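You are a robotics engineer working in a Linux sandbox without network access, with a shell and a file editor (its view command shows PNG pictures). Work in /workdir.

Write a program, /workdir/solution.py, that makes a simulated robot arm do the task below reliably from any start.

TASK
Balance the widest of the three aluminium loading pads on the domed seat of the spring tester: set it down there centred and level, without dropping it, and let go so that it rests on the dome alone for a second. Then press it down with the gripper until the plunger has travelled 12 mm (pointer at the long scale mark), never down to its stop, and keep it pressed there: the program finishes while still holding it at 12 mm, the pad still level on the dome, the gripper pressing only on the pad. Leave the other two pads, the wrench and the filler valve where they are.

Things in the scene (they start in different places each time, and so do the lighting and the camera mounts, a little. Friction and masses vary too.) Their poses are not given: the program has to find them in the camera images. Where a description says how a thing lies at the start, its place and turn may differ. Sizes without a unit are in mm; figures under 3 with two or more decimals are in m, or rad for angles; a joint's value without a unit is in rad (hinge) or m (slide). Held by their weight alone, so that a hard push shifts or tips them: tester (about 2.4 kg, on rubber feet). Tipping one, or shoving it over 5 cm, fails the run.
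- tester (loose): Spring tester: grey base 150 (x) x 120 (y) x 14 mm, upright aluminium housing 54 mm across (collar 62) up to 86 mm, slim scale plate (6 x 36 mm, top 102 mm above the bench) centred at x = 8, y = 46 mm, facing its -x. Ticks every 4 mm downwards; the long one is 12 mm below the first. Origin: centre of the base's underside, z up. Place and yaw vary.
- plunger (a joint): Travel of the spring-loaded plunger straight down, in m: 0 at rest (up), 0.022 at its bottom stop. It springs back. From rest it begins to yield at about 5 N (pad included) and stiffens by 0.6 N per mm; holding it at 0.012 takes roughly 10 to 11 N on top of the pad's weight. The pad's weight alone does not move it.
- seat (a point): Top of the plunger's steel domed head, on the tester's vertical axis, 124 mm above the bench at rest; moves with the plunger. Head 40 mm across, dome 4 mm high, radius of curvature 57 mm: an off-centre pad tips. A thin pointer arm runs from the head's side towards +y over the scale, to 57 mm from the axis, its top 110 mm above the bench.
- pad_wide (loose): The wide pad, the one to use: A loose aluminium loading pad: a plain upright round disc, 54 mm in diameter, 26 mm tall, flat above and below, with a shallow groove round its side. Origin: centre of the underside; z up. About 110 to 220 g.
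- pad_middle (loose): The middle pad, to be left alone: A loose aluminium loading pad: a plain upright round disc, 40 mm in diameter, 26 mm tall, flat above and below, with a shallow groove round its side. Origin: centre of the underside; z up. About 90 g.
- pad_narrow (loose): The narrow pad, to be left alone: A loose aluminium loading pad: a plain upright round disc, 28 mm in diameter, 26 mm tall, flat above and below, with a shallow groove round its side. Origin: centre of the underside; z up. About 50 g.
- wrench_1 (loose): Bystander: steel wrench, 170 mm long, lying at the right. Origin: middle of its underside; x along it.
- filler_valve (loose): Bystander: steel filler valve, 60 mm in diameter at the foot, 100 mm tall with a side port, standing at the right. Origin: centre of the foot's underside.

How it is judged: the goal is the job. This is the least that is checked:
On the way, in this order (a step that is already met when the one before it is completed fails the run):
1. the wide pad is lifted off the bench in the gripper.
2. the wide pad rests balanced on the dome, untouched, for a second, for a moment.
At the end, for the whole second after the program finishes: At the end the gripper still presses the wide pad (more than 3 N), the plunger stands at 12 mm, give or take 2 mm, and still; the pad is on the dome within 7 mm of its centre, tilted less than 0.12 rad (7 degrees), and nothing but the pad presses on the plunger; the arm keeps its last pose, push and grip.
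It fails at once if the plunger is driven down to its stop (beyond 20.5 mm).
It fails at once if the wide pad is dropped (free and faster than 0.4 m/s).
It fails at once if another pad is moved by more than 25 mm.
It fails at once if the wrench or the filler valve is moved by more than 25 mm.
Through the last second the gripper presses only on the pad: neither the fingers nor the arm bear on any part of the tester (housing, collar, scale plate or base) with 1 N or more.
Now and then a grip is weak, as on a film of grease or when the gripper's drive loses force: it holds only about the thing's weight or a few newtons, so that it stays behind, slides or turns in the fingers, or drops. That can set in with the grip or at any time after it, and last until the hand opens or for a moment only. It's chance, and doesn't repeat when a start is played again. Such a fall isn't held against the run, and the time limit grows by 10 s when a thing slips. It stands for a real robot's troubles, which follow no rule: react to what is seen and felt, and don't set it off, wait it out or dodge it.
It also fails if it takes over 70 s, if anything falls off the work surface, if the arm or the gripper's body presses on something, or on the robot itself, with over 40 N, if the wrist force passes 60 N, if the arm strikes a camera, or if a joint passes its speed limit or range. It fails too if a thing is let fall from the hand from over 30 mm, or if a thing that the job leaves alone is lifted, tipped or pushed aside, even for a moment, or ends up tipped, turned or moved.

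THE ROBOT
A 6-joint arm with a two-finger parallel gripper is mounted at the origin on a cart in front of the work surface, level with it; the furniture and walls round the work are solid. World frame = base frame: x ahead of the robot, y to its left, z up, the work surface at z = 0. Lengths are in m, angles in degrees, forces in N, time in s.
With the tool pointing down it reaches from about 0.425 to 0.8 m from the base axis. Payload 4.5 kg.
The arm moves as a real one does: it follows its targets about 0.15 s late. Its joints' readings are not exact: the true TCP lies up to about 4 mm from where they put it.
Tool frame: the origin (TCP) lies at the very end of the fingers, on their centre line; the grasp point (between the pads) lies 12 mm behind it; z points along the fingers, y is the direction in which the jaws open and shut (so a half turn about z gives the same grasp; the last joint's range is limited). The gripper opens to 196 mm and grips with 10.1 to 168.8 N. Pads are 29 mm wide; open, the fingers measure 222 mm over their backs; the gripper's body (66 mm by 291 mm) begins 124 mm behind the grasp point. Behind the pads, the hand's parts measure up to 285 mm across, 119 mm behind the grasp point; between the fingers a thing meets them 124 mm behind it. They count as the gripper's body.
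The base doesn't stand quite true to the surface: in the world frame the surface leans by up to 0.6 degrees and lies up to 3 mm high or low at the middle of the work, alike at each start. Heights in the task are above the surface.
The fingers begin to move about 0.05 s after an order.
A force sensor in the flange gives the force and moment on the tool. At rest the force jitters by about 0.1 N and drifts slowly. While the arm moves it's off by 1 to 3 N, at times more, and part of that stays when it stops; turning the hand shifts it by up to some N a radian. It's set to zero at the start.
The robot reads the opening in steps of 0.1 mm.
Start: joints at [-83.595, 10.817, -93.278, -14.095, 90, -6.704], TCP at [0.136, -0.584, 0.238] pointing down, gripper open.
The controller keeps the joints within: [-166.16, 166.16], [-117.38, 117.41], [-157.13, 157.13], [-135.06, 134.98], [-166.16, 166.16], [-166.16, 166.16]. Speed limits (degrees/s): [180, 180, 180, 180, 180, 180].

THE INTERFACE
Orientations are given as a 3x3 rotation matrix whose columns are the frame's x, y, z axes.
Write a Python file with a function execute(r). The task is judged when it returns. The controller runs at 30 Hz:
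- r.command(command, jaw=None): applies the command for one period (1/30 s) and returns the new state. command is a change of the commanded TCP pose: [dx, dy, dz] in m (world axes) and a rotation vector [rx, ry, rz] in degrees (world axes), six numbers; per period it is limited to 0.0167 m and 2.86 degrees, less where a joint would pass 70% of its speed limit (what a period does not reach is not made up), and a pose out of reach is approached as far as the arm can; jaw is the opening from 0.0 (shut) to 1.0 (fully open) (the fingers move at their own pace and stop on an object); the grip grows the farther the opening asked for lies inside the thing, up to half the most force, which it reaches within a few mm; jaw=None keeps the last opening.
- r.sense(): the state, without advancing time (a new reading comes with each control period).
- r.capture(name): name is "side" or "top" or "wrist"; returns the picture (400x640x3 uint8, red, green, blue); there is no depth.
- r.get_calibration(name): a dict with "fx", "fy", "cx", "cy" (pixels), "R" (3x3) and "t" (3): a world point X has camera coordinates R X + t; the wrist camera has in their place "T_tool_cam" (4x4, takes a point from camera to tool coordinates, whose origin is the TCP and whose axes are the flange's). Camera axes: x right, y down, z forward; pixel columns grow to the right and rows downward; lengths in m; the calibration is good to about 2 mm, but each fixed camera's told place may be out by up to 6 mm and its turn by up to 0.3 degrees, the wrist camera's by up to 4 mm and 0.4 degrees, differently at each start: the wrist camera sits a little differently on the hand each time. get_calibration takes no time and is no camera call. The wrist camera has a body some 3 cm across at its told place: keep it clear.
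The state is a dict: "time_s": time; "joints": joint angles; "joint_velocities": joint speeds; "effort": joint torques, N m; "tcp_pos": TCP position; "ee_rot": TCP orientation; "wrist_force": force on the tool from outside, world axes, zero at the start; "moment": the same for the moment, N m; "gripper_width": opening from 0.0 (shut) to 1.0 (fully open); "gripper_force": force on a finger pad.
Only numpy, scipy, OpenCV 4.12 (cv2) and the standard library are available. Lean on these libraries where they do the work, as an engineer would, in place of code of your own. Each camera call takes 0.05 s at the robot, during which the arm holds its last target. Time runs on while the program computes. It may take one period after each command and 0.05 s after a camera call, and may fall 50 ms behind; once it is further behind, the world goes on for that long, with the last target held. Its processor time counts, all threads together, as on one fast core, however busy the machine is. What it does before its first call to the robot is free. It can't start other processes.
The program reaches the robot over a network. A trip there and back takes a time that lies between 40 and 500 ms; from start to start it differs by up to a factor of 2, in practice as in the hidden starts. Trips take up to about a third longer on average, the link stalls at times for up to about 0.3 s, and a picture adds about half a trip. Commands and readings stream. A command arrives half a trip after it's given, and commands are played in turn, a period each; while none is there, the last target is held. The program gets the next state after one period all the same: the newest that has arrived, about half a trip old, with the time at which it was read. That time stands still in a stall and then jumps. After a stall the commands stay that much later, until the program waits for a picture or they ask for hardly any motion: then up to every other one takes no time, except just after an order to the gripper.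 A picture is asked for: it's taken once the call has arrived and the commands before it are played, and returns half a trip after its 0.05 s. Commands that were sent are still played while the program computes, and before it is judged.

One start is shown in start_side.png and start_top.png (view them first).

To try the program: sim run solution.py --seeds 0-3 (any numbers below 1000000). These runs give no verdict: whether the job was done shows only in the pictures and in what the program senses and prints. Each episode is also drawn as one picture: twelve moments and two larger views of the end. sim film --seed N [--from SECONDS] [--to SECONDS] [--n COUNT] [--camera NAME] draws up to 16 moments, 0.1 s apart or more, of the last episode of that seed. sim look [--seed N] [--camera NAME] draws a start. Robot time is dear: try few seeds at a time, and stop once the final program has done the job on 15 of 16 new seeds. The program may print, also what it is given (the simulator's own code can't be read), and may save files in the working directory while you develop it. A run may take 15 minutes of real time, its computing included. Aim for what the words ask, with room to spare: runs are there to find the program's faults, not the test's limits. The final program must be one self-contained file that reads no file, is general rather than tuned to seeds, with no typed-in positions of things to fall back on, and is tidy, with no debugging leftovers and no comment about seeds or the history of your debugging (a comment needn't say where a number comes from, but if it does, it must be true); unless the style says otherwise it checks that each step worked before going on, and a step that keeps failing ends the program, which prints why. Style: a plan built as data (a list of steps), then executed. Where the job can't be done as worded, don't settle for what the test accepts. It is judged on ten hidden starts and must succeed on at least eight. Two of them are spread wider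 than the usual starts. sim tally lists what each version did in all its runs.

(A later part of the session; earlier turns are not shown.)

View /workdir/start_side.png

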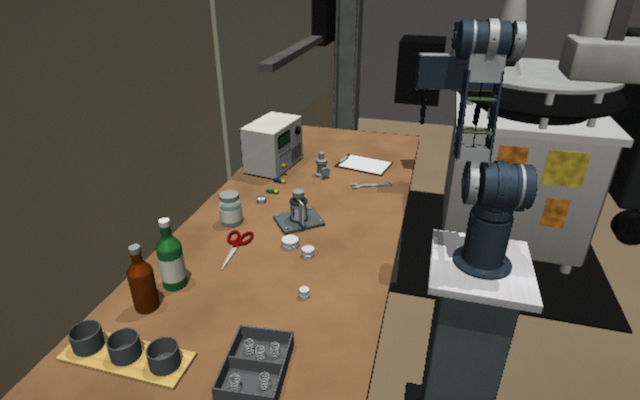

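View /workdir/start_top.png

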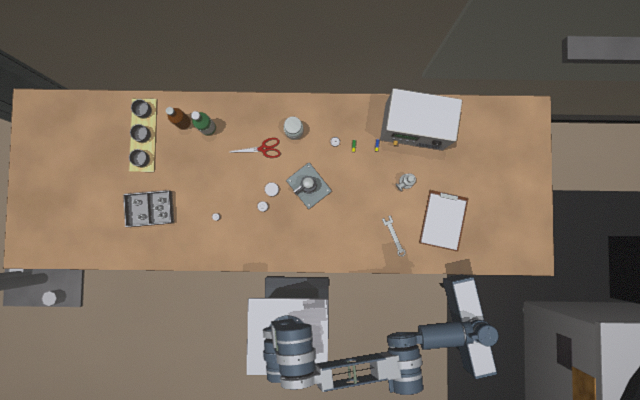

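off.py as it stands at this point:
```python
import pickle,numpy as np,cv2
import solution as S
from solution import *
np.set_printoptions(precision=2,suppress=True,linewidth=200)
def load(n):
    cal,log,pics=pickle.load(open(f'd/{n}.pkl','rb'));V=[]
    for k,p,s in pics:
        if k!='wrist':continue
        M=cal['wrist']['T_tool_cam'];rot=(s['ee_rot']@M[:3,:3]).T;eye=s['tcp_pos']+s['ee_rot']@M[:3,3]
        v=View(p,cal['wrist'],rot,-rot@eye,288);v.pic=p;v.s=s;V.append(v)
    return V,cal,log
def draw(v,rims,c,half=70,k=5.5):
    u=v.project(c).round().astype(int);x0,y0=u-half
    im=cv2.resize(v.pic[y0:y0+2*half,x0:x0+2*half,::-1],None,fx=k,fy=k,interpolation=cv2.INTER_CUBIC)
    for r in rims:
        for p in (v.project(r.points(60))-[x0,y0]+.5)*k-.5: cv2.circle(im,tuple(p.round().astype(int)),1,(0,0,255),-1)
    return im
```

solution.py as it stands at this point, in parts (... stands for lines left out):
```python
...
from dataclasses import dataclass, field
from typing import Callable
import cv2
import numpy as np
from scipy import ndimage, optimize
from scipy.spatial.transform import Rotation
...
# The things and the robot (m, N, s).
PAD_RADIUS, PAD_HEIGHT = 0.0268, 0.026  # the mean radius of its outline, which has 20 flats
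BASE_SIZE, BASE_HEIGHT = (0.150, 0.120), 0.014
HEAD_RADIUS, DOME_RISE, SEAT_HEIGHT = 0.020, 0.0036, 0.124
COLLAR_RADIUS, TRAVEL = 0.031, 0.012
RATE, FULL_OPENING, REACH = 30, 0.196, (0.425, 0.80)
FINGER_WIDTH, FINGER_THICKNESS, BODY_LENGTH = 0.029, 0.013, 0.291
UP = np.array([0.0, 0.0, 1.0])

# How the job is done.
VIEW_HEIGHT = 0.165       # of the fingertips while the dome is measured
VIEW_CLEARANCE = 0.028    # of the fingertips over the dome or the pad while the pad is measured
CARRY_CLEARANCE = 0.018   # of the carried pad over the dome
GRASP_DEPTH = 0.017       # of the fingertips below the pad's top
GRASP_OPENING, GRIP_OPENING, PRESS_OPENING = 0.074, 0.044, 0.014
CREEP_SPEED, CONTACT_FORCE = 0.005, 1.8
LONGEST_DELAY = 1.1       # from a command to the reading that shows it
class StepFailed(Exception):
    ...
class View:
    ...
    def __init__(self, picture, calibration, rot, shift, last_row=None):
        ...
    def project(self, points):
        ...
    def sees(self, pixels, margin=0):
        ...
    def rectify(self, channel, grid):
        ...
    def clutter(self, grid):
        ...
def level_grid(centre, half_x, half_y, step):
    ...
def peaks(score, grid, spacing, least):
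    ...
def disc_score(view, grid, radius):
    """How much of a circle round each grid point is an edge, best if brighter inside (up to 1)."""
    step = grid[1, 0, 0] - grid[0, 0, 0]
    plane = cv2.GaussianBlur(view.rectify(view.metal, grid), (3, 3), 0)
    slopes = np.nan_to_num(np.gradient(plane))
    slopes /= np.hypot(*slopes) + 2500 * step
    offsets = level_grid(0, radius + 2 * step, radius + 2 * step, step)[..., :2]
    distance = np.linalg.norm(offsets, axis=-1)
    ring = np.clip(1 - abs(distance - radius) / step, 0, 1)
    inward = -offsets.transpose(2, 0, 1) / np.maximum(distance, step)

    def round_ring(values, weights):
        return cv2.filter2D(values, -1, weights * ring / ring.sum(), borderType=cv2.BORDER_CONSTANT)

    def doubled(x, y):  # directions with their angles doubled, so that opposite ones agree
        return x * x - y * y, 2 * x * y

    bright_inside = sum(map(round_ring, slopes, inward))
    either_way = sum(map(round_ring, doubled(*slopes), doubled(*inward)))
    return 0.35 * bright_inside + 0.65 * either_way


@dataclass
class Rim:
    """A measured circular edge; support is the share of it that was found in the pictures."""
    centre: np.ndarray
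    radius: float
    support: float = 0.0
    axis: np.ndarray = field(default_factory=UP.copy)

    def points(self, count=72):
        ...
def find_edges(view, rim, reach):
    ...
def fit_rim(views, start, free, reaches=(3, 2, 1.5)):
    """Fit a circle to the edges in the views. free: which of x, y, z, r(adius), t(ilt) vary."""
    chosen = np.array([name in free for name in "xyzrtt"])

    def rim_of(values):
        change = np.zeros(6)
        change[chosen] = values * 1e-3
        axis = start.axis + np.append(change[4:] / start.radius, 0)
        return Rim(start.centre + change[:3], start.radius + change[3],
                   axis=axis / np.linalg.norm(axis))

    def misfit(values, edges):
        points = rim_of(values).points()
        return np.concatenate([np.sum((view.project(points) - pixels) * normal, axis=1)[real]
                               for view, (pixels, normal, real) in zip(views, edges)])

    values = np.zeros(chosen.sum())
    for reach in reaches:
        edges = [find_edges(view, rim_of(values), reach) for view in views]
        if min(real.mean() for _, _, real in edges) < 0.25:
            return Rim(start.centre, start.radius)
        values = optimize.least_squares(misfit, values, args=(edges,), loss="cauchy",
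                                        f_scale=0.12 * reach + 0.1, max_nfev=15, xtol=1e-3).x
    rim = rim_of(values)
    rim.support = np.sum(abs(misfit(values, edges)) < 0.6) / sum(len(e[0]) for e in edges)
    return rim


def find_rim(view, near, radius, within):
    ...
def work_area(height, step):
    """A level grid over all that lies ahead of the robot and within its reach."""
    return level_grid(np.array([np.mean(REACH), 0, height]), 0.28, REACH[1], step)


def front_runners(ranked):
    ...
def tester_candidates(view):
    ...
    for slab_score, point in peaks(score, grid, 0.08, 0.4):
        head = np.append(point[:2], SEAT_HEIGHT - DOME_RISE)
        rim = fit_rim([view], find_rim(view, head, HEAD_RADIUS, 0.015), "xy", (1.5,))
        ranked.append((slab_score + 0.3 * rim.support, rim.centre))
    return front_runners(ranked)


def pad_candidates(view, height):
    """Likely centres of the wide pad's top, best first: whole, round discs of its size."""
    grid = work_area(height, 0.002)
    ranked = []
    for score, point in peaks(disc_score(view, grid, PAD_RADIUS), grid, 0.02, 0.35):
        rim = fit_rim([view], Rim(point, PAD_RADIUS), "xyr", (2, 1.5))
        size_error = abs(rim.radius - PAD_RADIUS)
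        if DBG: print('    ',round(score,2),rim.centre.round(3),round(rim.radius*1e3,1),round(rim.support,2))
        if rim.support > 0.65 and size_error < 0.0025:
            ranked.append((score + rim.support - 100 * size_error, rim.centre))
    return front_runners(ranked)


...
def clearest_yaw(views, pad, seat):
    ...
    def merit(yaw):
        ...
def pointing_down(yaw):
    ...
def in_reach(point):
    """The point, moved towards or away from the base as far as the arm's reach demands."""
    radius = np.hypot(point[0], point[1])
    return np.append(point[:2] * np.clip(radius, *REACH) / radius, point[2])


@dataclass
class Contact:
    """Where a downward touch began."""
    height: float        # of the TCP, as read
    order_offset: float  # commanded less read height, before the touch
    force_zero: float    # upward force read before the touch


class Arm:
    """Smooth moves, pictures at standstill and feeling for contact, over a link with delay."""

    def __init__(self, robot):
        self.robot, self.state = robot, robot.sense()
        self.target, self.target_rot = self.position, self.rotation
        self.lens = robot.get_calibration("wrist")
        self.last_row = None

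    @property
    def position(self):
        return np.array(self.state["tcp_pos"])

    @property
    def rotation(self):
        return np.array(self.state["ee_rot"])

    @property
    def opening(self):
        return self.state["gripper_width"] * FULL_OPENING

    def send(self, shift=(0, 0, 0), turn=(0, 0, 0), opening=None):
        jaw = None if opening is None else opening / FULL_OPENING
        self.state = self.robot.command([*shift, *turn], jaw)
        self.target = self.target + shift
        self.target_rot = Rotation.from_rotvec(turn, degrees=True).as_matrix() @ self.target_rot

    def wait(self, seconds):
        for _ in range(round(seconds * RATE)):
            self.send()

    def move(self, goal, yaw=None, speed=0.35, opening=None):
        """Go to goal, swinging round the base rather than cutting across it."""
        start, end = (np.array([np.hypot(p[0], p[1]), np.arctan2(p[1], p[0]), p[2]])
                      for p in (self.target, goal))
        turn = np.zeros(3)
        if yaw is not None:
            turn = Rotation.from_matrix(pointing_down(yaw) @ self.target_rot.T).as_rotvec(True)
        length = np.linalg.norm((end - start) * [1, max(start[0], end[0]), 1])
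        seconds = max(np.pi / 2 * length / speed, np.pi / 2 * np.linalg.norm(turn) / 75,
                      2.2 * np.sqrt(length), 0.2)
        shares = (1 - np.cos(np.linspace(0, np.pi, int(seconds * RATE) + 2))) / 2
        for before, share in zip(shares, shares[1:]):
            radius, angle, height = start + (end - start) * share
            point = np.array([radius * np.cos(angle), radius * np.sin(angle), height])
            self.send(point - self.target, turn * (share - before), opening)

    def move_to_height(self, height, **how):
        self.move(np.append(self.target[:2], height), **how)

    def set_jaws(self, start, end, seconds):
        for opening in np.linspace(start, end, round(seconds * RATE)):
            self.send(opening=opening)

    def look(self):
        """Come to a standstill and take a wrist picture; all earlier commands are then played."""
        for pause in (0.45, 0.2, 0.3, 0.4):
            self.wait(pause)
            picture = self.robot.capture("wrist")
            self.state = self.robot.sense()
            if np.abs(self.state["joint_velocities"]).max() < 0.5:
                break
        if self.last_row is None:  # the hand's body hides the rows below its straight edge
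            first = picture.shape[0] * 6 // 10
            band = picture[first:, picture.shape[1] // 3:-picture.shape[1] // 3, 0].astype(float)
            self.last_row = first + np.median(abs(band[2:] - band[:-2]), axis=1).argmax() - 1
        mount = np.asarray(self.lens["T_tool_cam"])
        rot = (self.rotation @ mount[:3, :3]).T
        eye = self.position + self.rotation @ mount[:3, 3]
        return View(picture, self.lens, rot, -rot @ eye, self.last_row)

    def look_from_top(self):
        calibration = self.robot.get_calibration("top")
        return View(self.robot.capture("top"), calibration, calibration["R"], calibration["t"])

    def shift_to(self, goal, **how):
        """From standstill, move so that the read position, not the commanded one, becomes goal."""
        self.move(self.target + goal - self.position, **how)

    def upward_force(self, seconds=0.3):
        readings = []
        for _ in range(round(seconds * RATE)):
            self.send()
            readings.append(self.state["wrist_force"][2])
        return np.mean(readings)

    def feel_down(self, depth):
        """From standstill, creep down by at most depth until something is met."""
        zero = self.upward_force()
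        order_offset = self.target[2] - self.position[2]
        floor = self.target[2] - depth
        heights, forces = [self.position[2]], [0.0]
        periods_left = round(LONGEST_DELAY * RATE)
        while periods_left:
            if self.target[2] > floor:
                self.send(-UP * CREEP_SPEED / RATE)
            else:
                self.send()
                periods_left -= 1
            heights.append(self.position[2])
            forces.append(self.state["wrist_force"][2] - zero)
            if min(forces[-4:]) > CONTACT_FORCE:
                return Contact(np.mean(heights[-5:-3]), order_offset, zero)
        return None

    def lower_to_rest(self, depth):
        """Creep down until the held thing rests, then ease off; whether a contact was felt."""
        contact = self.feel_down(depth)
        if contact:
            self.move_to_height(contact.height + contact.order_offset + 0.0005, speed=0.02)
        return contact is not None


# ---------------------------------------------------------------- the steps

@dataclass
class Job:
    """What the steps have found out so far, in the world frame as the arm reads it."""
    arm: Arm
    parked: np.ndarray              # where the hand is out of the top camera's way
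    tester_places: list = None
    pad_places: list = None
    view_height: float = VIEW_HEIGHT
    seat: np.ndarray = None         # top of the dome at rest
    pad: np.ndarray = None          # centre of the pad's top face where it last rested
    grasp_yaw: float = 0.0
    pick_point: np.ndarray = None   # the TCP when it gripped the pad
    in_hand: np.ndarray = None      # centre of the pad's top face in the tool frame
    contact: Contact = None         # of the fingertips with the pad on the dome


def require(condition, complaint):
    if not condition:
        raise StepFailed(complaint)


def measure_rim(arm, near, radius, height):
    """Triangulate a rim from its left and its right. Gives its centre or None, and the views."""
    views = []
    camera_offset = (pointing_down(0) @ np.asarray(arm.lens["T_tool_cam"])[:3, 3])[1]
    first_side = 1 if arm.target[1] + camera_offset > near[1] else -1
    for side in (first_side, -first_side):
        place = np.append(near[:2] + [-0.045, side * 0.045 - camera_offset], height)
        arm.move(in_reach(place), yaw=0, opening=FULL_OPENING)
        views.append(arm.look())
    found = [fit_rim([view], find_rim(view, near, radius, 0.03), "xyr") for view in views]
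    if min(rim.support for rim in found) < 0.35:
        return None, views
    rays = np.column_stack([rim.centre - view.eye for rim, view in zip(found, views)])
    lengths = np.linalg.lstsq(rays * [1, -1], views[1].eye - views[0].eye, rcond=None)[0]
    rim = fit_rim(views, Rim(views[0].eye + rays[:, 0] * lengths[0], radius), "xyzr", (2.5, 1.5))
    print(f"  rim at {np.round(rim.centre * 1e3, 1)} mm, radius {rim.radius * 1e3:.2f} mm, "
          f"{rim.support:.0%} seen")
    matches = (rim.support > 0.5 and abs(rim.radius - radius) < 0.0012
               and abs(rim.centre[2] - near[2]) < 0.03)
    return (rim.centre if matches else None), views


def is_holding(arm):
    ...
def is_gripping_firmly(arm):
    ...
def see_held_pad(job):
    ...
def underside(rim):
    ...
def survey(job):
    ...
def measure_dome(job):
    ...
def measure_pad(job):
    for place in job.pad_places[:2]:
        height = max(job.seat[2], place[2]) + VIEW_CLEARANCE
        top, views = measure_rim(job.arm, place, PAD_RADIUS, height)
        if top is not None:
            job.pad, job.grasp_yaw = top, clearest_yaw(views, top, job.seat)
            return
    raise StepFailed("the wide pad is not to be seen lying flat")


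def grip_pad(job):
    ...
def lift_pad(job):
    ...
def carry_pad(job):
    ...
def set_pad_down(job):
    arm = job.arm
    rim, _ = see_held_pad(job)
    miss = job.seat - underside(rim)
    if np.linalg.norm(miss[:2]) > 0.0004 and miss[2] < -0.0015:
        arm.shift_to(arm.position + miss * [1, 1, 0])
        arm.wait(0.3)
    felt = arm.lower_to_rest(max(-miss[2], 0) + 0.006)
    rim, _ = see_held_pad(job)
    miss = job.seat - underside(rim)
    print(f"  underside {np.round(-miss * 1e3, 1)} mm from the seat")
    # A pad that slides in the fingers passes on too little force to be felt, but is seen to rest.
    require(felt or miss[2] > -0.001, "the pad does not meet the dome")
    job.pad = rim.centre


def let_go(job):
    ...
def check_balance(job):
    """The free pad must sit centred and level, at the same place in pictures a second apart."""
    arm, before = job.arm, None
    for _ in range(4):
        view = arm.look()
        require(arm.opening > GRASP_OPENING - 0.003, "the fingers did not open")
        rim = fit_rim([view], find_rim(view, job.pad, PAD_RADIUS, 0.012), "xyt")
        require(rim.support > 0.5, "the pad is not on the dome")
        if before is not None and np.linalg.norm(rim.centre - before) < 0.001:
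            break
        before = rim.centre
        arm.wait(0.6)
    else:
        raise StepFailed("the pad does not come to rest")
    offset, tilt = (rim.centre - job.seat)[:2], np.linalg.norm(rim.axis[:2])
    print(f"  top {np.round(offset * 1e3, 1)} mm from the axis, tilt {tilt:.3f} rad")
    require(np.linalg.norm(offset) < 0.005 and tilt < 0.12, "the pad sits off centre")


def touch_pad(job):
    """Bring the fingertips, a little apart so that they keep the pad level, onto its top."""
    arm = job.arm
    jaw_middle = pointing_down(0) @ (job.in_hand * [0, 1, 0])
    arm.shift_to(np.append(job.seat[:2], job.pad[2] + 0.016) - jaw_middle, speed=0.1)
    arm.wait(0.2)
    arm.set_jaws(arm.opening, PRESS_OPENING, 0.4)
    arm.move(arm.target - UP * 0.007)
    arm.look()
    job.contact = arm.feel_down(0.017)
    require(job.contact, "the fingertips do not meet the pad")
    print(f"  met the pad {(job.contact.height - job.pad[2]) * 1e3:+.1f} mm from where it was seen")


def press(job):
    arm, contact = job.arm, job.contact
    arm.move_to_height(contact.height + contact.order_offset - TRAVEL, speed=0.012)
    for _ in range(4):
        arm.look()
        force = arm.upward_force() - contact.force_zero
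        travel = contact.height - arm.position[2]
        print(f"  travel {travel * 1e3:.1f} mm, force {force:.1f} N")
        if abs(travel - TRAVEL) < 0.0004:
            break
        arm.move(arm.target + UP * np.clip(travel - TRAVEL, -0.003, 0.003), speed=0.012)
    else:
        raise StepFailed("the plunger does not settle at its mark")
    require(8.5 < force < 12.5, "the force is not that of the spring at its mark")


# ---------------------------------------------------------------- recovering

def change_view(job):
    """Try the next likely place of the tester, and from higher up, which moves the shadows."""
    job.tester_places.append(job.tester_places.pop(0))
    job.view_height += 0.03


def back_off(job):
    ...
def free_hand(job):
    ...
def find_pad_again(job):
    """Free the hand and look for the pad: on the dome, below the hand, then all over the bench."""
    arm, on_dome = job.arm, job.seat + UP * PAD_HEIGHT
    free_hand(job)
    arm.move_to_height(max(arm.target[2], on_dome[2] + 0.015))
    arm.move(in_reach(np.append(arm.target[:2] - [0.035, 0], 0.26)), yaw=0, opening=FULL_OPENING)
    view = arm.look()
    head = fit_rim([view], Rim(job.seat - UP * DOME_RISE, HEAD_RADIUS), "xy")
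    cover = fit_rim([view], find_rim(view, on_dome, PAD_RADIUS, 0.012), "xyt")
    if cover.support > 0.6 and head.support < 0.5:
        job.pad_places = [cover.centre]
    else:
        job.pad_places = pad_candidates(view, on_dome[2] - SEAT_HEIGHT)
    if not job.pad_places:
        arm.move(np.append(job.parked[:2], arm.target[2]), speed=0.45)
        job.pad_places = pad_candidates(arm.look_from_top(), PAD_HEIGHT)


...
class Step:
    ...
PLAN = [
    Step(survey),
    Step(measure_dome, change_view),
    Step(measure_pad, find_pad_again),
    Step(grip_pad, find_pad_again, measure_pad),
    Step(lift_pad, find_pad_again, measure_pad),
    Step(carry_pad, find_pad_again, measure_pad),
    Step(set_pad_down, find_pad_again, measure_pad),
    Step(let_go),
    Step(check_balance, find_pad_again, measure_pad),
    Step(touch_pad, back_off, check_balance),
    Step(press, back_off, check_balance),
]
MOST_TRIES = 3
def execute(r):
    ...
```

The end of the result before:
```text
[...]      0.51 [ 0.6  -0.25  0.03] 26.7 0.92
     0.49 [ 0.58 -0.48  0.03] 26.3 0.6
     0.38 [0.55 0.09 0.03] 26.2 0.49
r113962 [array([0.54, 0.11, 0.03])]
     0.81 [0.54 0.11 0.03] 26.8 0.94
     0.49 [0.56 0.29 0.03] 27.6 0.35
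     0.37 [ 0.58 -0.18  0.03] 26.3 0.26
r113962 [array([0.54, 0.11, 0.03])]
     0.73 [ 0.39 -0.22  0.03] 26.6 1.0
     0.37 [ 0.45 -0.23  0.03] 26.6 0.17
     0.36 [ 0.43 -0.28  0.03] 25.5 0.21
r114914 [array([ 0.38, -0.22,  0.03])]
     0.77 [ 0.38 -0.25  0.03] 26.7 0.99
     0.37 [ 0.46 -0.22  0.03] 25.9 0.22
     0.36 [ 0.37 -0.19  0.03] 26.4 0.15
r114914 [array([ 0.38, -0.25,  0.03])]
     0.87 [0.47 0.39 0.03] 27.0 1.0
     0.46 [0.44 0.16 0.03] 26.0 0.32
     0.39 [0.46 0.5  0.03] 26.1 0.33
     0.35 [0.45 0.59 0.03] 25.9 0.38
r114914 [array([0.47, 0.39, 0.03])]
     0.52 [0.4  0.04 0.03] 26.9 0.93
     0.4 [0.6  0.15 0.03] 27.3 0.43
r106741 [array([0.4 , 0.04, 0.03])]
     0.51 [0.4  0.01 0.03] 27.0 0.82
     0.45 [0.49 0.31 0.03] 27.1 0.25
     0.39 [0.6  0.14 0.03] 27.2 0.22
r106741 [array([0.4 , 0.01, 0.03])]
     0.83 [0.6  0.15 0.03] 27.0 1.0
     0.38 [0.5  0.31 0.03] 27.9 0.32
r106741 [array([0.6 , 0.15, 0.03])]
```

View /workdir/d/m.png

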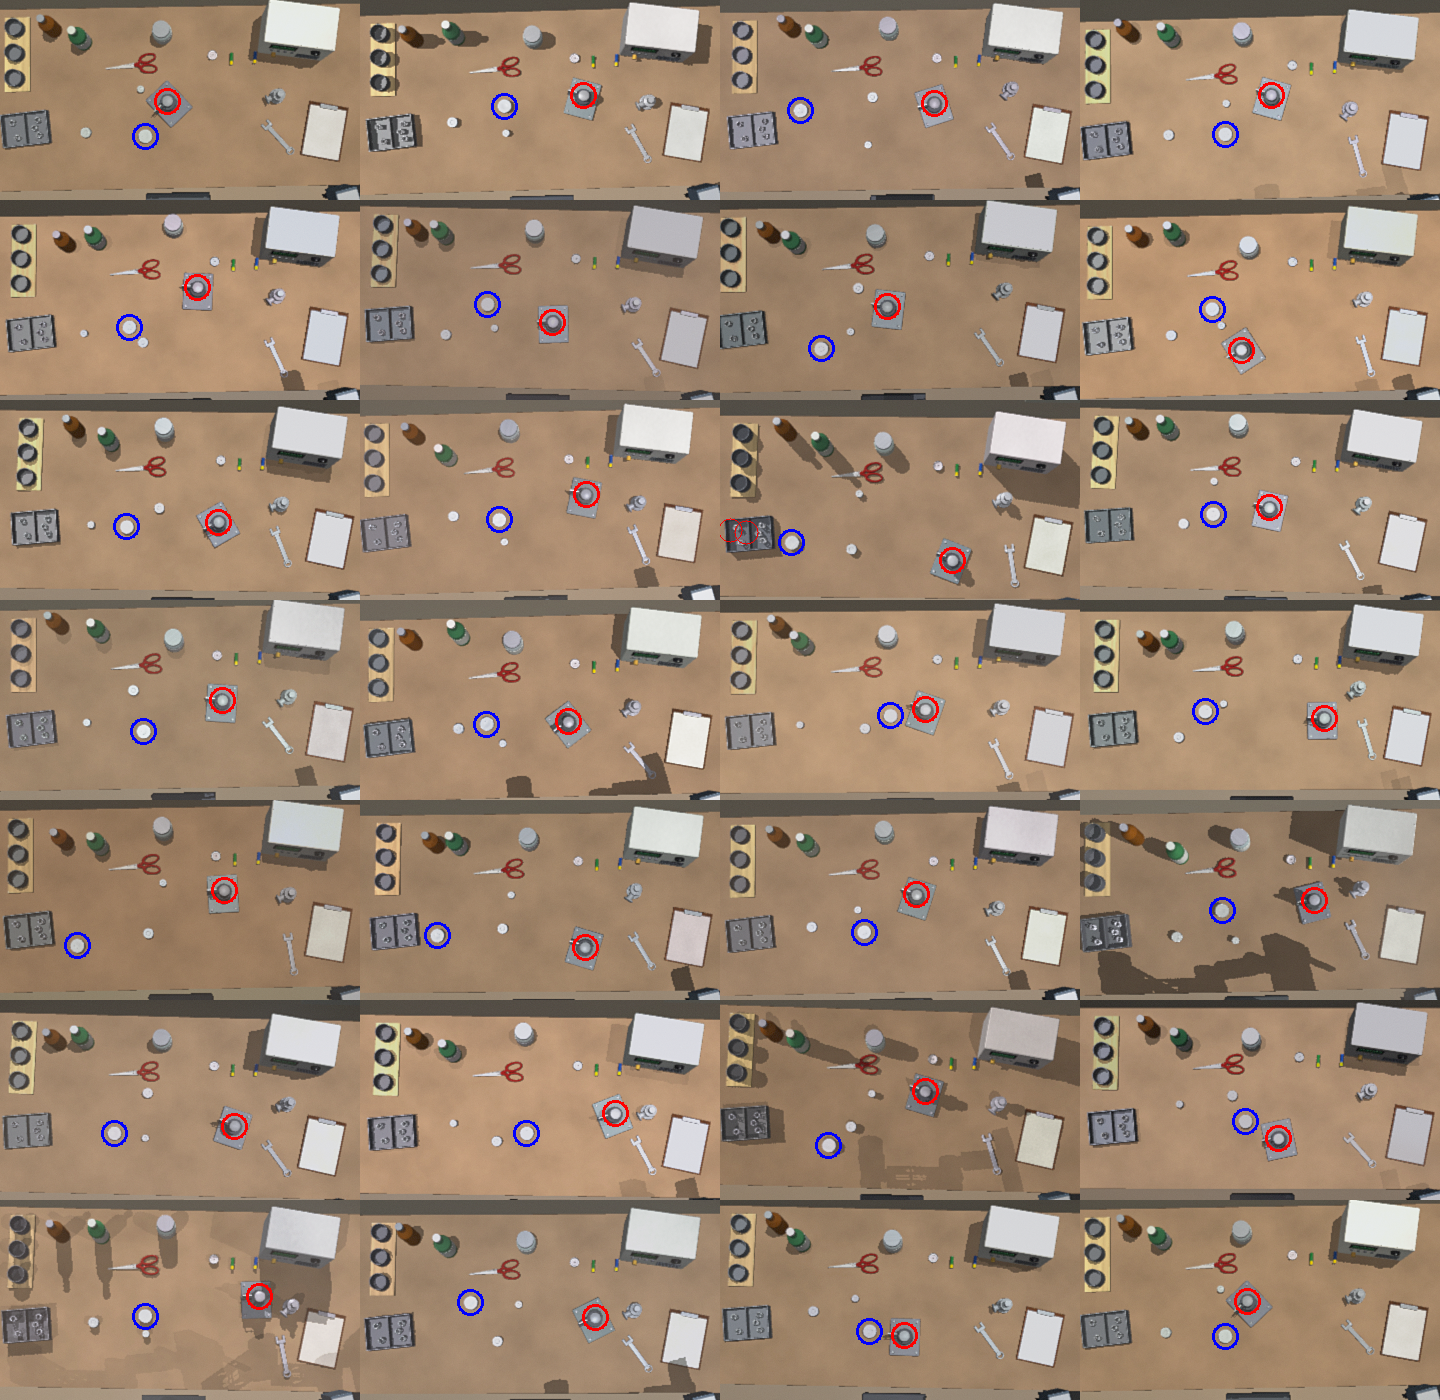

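```bash
cd /workdir; python3 - <<'E'
s=open('solution.py').read()
def rep(a,b):
    global s
    assert s.count(a)==1,(a,s.count(a)); s=s.replace(a,b)
import re
s=re.sub(r"        if DBG:.*\n","",s);rep("DBG=0\n","")
rep("def pad_candidates(view, height):","def pad_candidates(view, height, decoys=()):")
rep('''        rim = fit_rim([view], Rim(point, PAD_RADIUS), "xyr", (2, 1.5))
''','''        if any(np.linalg.norm(view.project(point) - view.project(decoy)) < 12 for decoy in decoys):
            continue
        rim = fit_rim([view], Rim(point, PAD_RADIUS), "xyr", (2, 1.5))
''')
rep("rim.support > 0.65 and size_error","rim.support > 0.75 and size_error")
rep("0.28, REACH[1], step","0.33, REACH[1], step")
rep("    pad_places: list = None\n","    pad_places: list = None\n    not_pads: list = field(default_factory=list)\n")
rep('''            return
    raise StepFailed("the wide pad is not''','''            return
        job.not_pads.append(place)
    raise StepFailed("the wide pad is not''')
rep("pad_candidates(view, on_dome[2] - SEAT_HEIGHT)","pad_candidates(view, on_dome[2] - SEAT_HEIGHT, [job.seat, *job.not_pads])")
open('solution.py','w').write(s)
E
cat solution.py rec.py > dev.py; sim run dev.py --seeds 100-103
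```

```text
seed 100: ran (46.21 s, 0.39 s of it while the program computed)
  peaks (forces smoothed over 0.04 s; joint_speed as a share of its limit): {'wrist_N': 11.05, 'joint_speed': 0.4}
  printed:
      0.0 s  survey
      0.0 s  measure_dome
      rim at [523.2 -36.7 126.9] mm, radius 20.08 mm, 77% seen
      5.6 s  measure_pad
      rim at [536.8  84.1  32.4] mm, radius 26.74 mm, 95% seen
      8.2 s  grip_pad
      pad in the hand moved 1.1 mm, 97% seen, grip 10 N
      failed: the grip is weak
     16.8 s  measure_pad
      rim at [535.8  84.9  32.2] mm, radius 26.77 mm, 92% seen
     19.8 s  grip_pad
      pad in the hand moved 1.1 mm, 96% seen, grip 84 N
     24.4 s  lift_pad
      pad in the hand moved 0.0 mm, 94% seen, grip 84 N
     25.5 s  carry_pad
      pad in the hand moved 0.3 mm, 97% seen, grip 84 N
     28.4 s  set_pad_down
      pad in the hand moved 0.2 mm, 96% seen, grip 84 N
      pad in the hand moved 0.0 mm, 96% seen, grip 84 N
      underside [-0.4  0.3 -1.3] mm from the seat
     32.2 s  let_go
     32.9 s  check_balance
      top [ 0.4 -0.8] mm from the axis, tilt 0.051 rad
     35.0 s  touch_pad
      met the pad +0.5 mm from where it was seen
     39.7 s  press
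      travel 11.1 mm, force 10.0 N
      travel 11.9 mm, force 10.1 N
    Done: holding the plunger at its mark.
    d/r146636.pkl
seed 101: ran (37.43 s, 0.19 s of it while the program computed)
  peaks (forces smoothed over 0.04 s; joint_speed as a share of its limit): {'wrist_N': 10.27, 'joint_speed': 0.21}
  printed:
      0.0 s  survey
      0.0 s  measure_dome
      rim at [ 591.5 -282.4  127.2] mm, radius 20.07 mm, 97% seen
      4.9 s  measure_pad
      rim at [617.6 332.4  35.7] mm, radius 26.86 mm, 100% seen
      9.7 s  grip_pad
      pad in the hand moved 0.5 mm, 92% seen, grip 84 N
     13.9 s  lift_pad
      pad in the hand moved 0.1 mm, 94% seen, grip 84 N
     15.0 s  carry_pad
      pad in the hand moved 4.4 mm, 89% seen, grip 84 N
     19.9 s  set_pad_down
      pad in the hand moved 0.0 mm, 89% seen, grip 84 N
      pad in the hand moved 0.1 mm, 86% seen, grip 84 N
      underside [-0.3  0.  -1.8] mm from the seat
     23.4 s  let_go
     24.0 s  check_balance
      top [1.4 0.3] mm from the axis, tilt 0.065 rad
     26.2 s  touch_pad
      met the pad -0.1 mm from where it was seen
     31.0 s  press
      travel 11.1 mm, force 9.7 N
      travel 11.9 mm, force 10.1 N
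    Done: holding the plunger at its mark.
    d/r135756.pkl
seed 102: ran (34.2 s, 0.97 s of it while the program computed)
  peaks (forces smoothed over 0.04 s; joint_speed as a share of its limit): {'wrist_N': 10.62, 'joint_speed': 0.25}
  printed:
      0.0 s  survey
      0.0 s  measure_dome
      rim at [ 485.2 -132.7  122.3] mm, radius 20.11 mm, 99% seen
      5.2 s  measure_pad
      rim at [5.555e+02 3.000e-01 2.830e+01] mm, radius 26.91 mm, 100% seen
      8.1 s  grip_pad
      pad in the hand moved 1.4 mm, 71% seen, grip 84 N
     12.6 s  lift_pad
      pad in the hand moved 0.0 mm, 71% seen, grip 84 N
     13.9 s  carry_pad
      pad in the hand moved 0.0 mm, 69% seen, grip 84 N
     17.1 s  set_pad_down
      pad in the hand moved 0.3 mm, 67% seen, grip 84 N
      pad in the hand moved 0.1 mm, 71% seen, grip 84 N
      underside [-0.5  0.1 -0.4] mm from the seat
     20.5 s  let_go
     21.3 s  check_balance
      top [-0.8 -1.2] mm from the axis, tilt 0.047 rad
     23.5 s  touch_pad
      met the pad +3.4 mm from where it was seen
     27.6 s  press
      travel 11.3 mm, force 10.3 N
      travel 11.9 mm, force 10.5 N
    Done: holding the plunger at its mark.
    d/r74504.pkl
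seed 103: ran (35.38 s, 0.19 s of it while the program computed)
  peaks (forces smoothed over 0.04 s; joint_speed as a share of its limit): {'wrist_N': 10.54, 'joint_speed': 0.24}
  printed:
      0.0 s  survey
      0.0 s  measure_dome
      rim at [ 454.6 -297.4  125. ] mm, radius 20.04 mm, 97% seen
      4.4 s  measure_pad
      rim at [564.5  84.8  33.1] mm, radius 26.78 mm, 99% seen
      8.2 s  grip_pad
      pad in the hand moved 1.9 mm, 97% seen, grip 84 N
     12.5 s  lift_pad
      pad in the hand moved 0.1 mm, 99% seen, grip 84 N
     13.7 s  carry_pad
      pad in the hand moved 0.4 mm, 96% seen, grip 84 N
     17.6 s  set_pad_down
      pad in the hand moved 0.1 mm, 94% seen, grip 84 N
      pad in the hand moved 0.1 mm, 93% seen, grip 84 N
      underside [-0.3  0.2 -2.2] mm from the seat
     21.4 s  let_go
     22.1 s  check_balance
      top [0.9 0.4] mm from the axis, tilt 0.051 rad
     24.3 s  touch_pad
      met the pad +1.3 mm from where it was seen
     28.7 s  press
      travel 11.3 mm, force 9.5 N
      travel 11.9 mm, force 10.1 N
    Done: holding the plunger at its mark.
    d/r112601.pkl
seed 100 drawn, picture: /workdir/pics/film_13_100.png
seed 101 drawn, picture: /workdir/pics/film_13_101.png
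seed 102 drawn, picture: /workdir/pics/film_13_102.png
seed 103 drawn, picture: /workdir/pics/film_13_103.png
4 run
```

```bash
cd /workdir; cat > fin.py <<'E'
from off import *
import sys,io,contextlib
o=[]
for n in sys.argv[1:]:
    V,cal,log=load(n)
    _,_,pics=pickle.load(open(f'd/{n}.pkl','rb'));c=cal['top'];tv=View(pics[0][1],c,c['R'],c['t'])
    class A:
        lens=cal['wrist'];target=np.zeros(3);L=list(V[:2])
        def move(s,*a,**k):pass
        def look(s): return s.L.pop(0)
    with contextlib.redirect_stdout(io.StringIO()): h=measure_rim(A(),tester_candidates(tv)[0],.02,0)[0]
    v=V[-1];v.limit[1]=330;top=h+UP*(.0036+.026-.012-.0013)
    r=fit_rim([v],Rim(top,PAD_RADIUS),'xy',(4,3,2,1.5))
    last=[s for _,_,s in log[-30:]]
    print(n,'top off',(r.centre-h)[:2]*1e3,round(r.support,2),'z wander %.2f'%(np.ptp([s['tcp_pos'][2] for s in last])*1e3),'finger N',round(last[-1]['gripper_force'],1))
    held=[u for u in V if abs(u.s['gripper_width']*196-53)<2][-1]
    o.append(np.vstack([draw(held,[],held.s['tcp_pos']+UP*.017,62,3.1),draw(v,[Rim(top,PAD_RADIUS),Rim(top-UP*.026,PAD_RADIUS)],top,62,3.1)]))
while len(o)%4:o.append(o[0]*0)
cv2.imwrite('d/z.png',np.vstack([np.hstack(o[i:i+4]) for i in range(0,len(o),4)]))
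E
python3 fin.py r146636 r135756 r74504 r112601 r100531 r113962 r114914
```

View /workdir/d/z.png

```text
r146636 top off [ 1.34 -0.77] 0.61 z wander 0.01 finger N 5.4
r135756 top off [ 1.8  -0.09] 0.74 z wander 0.01 finger N 5.0
r74504 top off [-0.59 -1.55] 0.61 z wander 0.00 finger N 5.2
r112601 top off [ 1.72 -0.03] 0.64 z wander 0.01 finger N 5.2
r100531 top off [1.52 0.46] 0.65 z wander 0.01 finger N 5.4
r113962 top off [0.15 1.  ] 0.57 z wander 0.01 finger N 5.4
r114914 top off [-2.62 -0.02] 0.36 z wander 0.01 finger N 5.0
```

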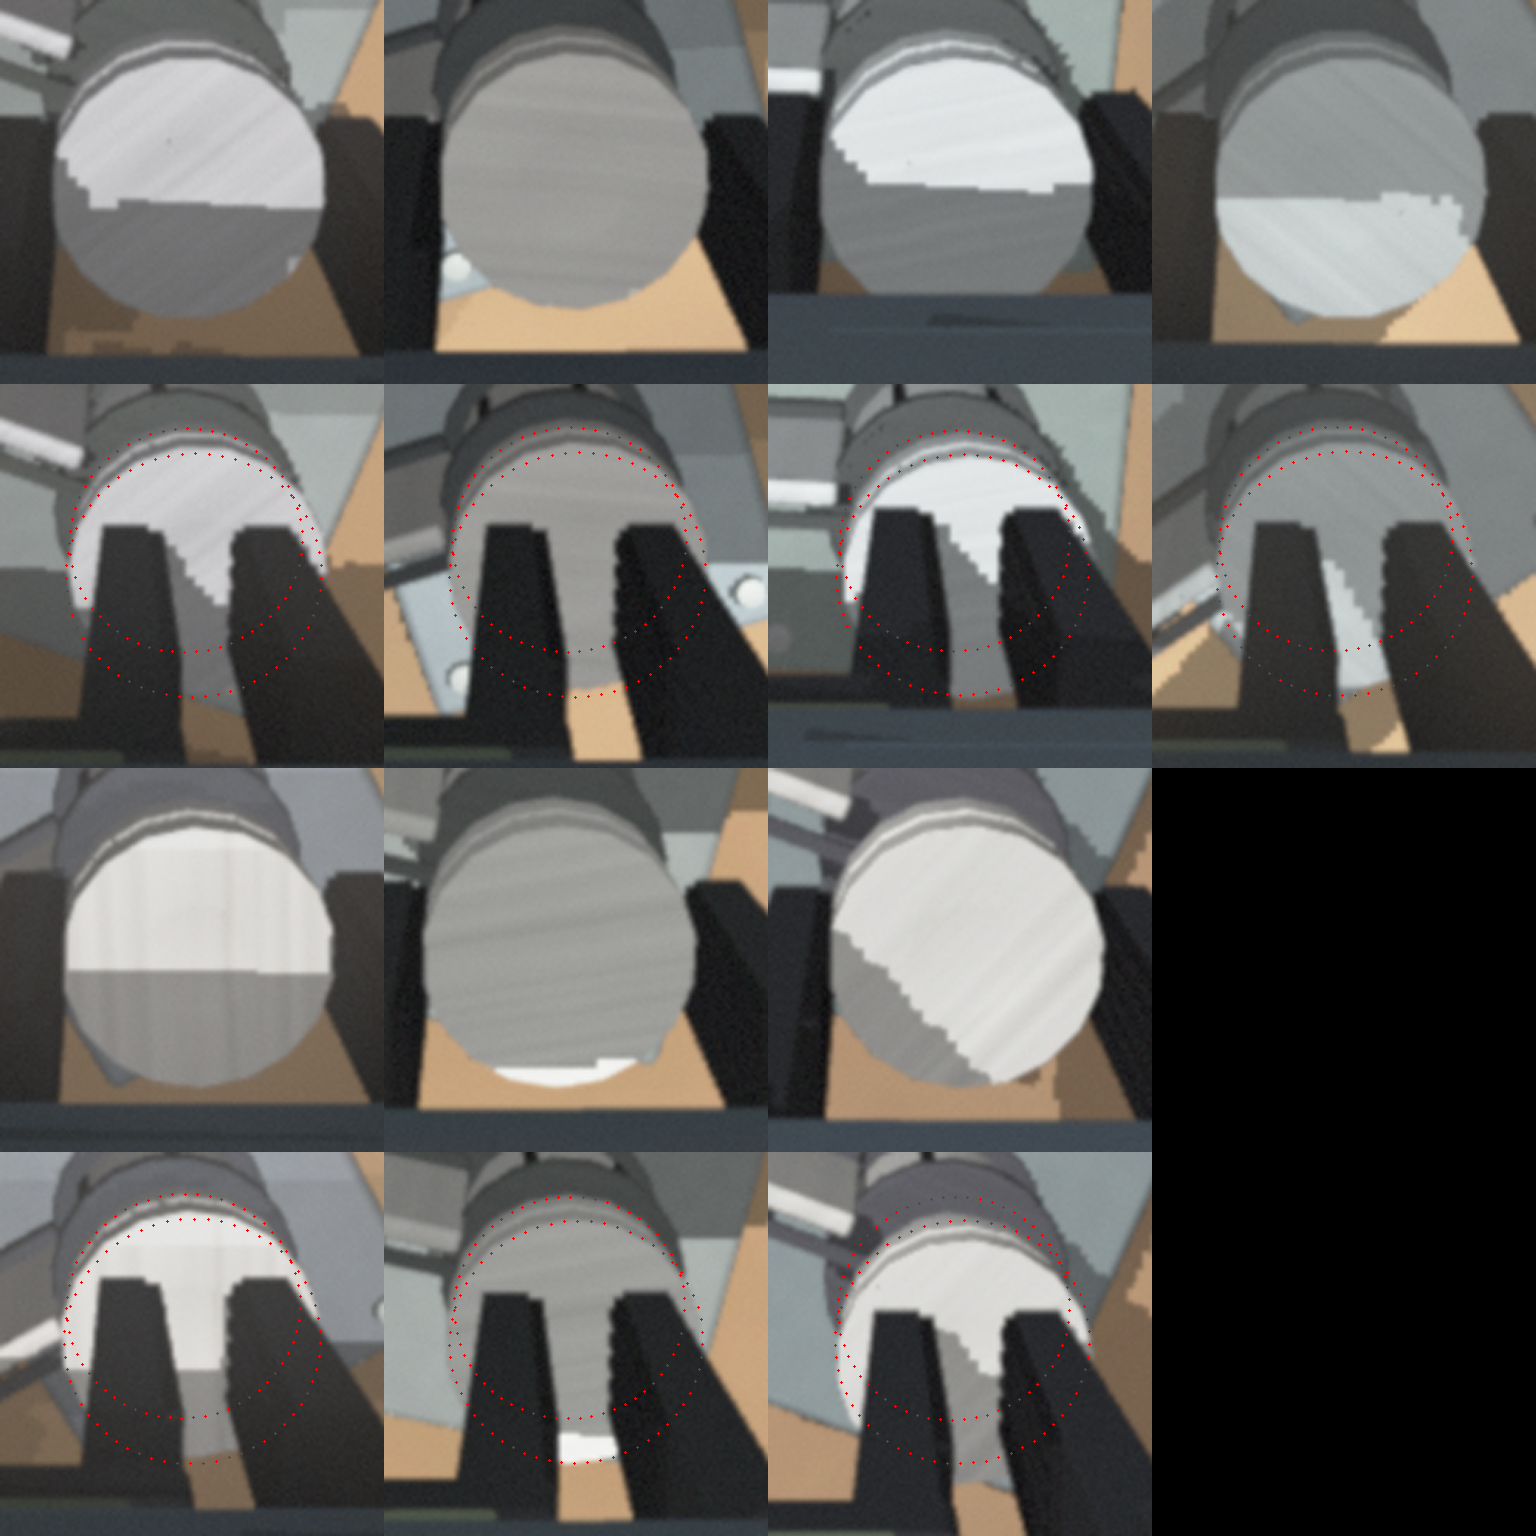

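```bash
cd /workdir; python3 - <<'E'
s=open('solution.py').read()
def rep(a,b):
    global s
    assert s.count(a)==1,(a,s.count(a)); s=s.replace(a,b)
rep('''    rim.support = np.sum(abs(misfit(values, edges)) < 0.6) / sum(len(e[0]) for e in edges)
''','''    in_view = np.concatenate([view.sees(view.project(rim.points()), 3) for view in views])
    rim.support = np.sum(abs(misfit(values, edges)) < 0.6) / max(in_view.sum(), 0.75 * in_view.size)
''')
rep("support is the share of it that was found in the pictures.","support is the share of its visible part that was found.")
rep('''    height: float        # of the TCP, as read
    order_offset: float  # commanded less read height, before the touch
    force_zero: float    # upward force read before the touch
''','''    point: np.ndarray         # of the TCP, as read
    order_offset: np.ndarray  # commanded less read position, before the touch
    force_zero: float         # upward force read before the touch
''')
rep('''        order_offset = self.target[2] - self.position[2]
        floor''','''        start, order_offset = self.position, self.target - self.position
        floor''')
rep("heights, forces = [self.position[2]], [0.0]","heights, forces = [start[2]], [0.0]")
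rep("Contact(np.mean(heights[-5:-3]), order_offset, zero)","Contact(np.append(start[:2], np.mean(heights[-5:-3])), order_offset, zero)")
rep("self.move_to_height(contact.height + contact.order_offset + 0.0005, speed=0.02)","self.move(contact.point + contact.order_offset + UP * 0.0005, speed=0.02)")
rep("    contact: Contact = None ","    foot: np.ndarray = None         # centre of the pad's underside on the dome\n    lean: np.ndarray = None         # how far the free pad's top lies to the side of its foot\n    contact: Contact = None ")
rep('''dome")
    job.pad = rim.centre
''','''dome")
    job.pad, job.foot = rim.centre, underside(rim)
''')
rep('''"the pad sits off centre")
''','''"the pad sits off centre")
    job.lean = (rim.centre - job.foot) * LEVEL
''')
rep("UP = np.array([0.0, 0.0, 1.0])\n","UP, LEVEL = np.array([0.0, 0.0, 1.0]), np.array([1.0, 1.0, 0.0])\n")
rep("miss * [1, 1, 0]","miss * LEVEL")
rep("    arm.shift_to(np.append(job.seat[:2], job.pad[2] + 0.016) - jaw_middle, speed=0.1)","    top = np.append(job.seat[:2], job.pad[2]) + job.lean\n    arm.shift_to(top - jaw_middle + UP * 0.016, speed=0.1)")
rep("(job.contact.height - job.pad[2])","(job.contact.point[2] - top[2])")
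i=s.index("def press(job)");j=s.index("# ---------------------------------------------------------------- recovering")
s=s[:i]+'''def press(job):
    """Press to the mark, drawing the pad's top back over its foot so that it ends up level."""
    arm, contact = job.arm, job.contact
    goal = contact.point - job.lean - UP * TRAVEL
    arm.move(goal + contact.order_offset, speed=0.012)
    for _ in range(4):
        arm.look()
        force = arm.upward_force() - contact.force_zero
        miss = goal - arm.position
        print(f"  travel {(TRAVEL + miss[2]) * 1e3:.1f} mm, force {force:.1f} N")
        if abs(miss[2]) < 0.0004:
            break
        arm.move(arm.target + np.clip(miss, -0.003, 0.003), speed=0.012)
    else:
        raise StepFailed("the plunger does not settle at its mark")
    require(8.5 < force < 12.5, "the force is not that of the spring at its mark")


'''+s[j:]
rep("UP = np","UP = np") if False else None
rep('''    print(f"  rim at {np.round(rim.centre * 1e3, 1)} mm, radius''','''    print(f"  rim at {in_mm(rim.centre)}, radius''')
rep("{np.round(-miss * 1e3, 1)} mm","{in_mm(-miss)}")
rep("{np.round(offset * 1e3, 1)} mm","{in_mm(offset)}")
rep('''def measure_rim(''','''def in_mm(vector):
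    return "(" + ", ".join(f"{value * 1e3:.1f}" for value in vector) + ") mm"


def measure_rim(''')
open('solution.py','w').write(s)
E
cat solution.py rec.py > dev.py; sim run dev.py --seeds 200-203 | tee o.txt | grep -v "pad in the hand moved 0\.\|peaks"; python3 fin.py $(grep -o 'r[0-9]*\.pkl' o.txt | sed 's/.pkl//')
```

View /workdir/d/z.png

```text
seed 200: ran (35.96 s, 0.23 s of it while the program computed)
  printed:
      0.0 s  survey
      0.0 s  measure_dome
      rim at (567.5, -233.2, 124.7) mm, radius 20.05 mm, 100% seen
      4.8 s  measure_pad
      rim at (543.2, 204.4, 32.2) mm, radius 26.77 mm, 100% seen
      8.6 s  grip_pad
      pad in the hand moved 2.0 mm, 95% seen, grip 84 N
     12.9 s  lift_pad
     14.1 s  carry_pad
     18.2 s  set_pad_down
      pad in the hand moved 2.0 mm, 88% seen, grip 32 N
      underside (0.2, -0.1, 1.3) mm from the seat
     21.8 s  let_go
     22.5 s  check_balance
      top (3.2, 0.1) mm from the axis, tilt 0.020 rad
     24.5 s  touch_pad
      met the pad -0.5 mm from where it was seen
     29.4 s  press
      travel 10.5 mm, force 9.7 N
      travel 12.3 mm, force 11.0 N
    Done: holding the plunger at its mark.
    d/r143436.pkl
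seed 201: ran (34.48 s, 0.12 s of it while the program computed)
  printed:
      0.0 s  survey
      0.0 s  measure_dome
      rim at (554.4, -126.6, 124.9) mm, radius 20.08 mm, 73% seen
      5.3 s  measure_pad
      rim at (485.3, 26.7, 30.5) mm, radius 26.77 mm, 100% seen
      8.3 s  grip_pad
      pad in the hand moved 1.3 mm, 97% seen, grip 84 N
     12.6 s  lift_pad
     13.8 s  carry_pad
     16.8 s  set_pad_down
      underside (-0.3, 0.1, -0.7) mm from the seat
     20.1 s  let_go
     20.9 s  check_balance
      top (1.4, -1.2) mm from the axis, tilt 0.070 rad
     23.2 s  touch_pad
      met the pad +1.6 mm from where it was seen
     27.6 s  press
      travel 10.3 mm, force 10.5 N
      travel 12.3 mm, force 11.4 N
    Done: holding the plunger at its mark.
    d/r136822.pkl
seed 202: ran (36.88 s, 0.12 s of it while the program computed)
  printed:
      0.0 s  survey
      0.0 s  measure_dome
      rim at (546.6, -278.9, 124.4) mm, radius 20.07 mm, 90% seen
      4.9 s  measure_pad
      rim at (655.3, 137.2, 32.0) mm, radius 27.03 mm, 93% seen
      8.9 s  grip_pad
      pad in the hand moved 2.5 mm, 96% seen, grip 84 N
     13.3 s  lift_pad
     14.6 s  carry_pad
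     18.8 s  set_pad_down
      underside (-0.4, 0.0, -1.2) mm from the seat
     22.4 s  let_go
     23.1 s  check_balance
      top (-1.1, 0.2) mm from the axis, tilt 0.024 rad
     25.5 s  touch_pad
      met the pad +1.9 mm from where it was seen
     30.0 s  press
      travel 11.3 mm, force 10.0 N
      travel 11.7 mm, force 10.5 N
    Done: holding the plunger at its mark.
    d/r136479.pkl
seed 203: ran (42.21 s, 0.15 s of it while the program computed)
  printed:
      0.0 s  survey
      0.0 s  measure_dome
      rim at (634.8, -160.3, 123.6) mm, radius 20.17 mm, 93% seen
      5.7 s  measure_pad
      rim at (479.7, 390.3, 30.5) mm, radius 26.89 mm, 97% seen
     10.5 s  grip_pad
      pad in the hand moved 1.2 mm, 90% seen, grip 84 N
     15.1 s  lift_pad
     16.4 s  carry_pad
      pad in the hand moved 1.6 mm, 85% seen, grip 84 N
     21.2 s  set_pad_down
      underside (-0.4, -0.0, -1.7) mm from the seat
     25.1 s  let_go
     25.8 s  check_balance
      top (1.4, -0.1) mm from the axis, tilt 0.074 rad
     28.2 s  touch_pad
      met the pad +4.5 mm from where it was seen
     32.2 s  press
      travel 10.3 mm, force 9.6 N
      travel 12.4 mm, force 10.9 N
      travel 12.4 mm, force 11.0 N
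      travel 12.2 mm, force 10.5 N
    Done: holding the plunger at its mark.
    d/r115569.pkl
seed 200 drawn, picture: /workdir/pics/film_17_200.png
seed 201 drawn, picture: /workdir/pics/film_17_201.png
seed 202 drawn, picture: /workdir/pics/film_17_202.png
seed 203 drawn, picture: /workdir/pics/film_17_203.png
4 run
r143436 top off [-0.36 -0.4 ] 0.58 z wander 0.01 finger N 5.4
r136822 top off [-0.2  -0.25] 0.62 z wander 0.00 finger N 5.6
r136479 top off [-0.27 -0.26] 0.67 z wander 0.01 finger N 5.2
r115569 top off [-0.21  0.26] 0.58 z wander 0.01 finger N 5.3
```

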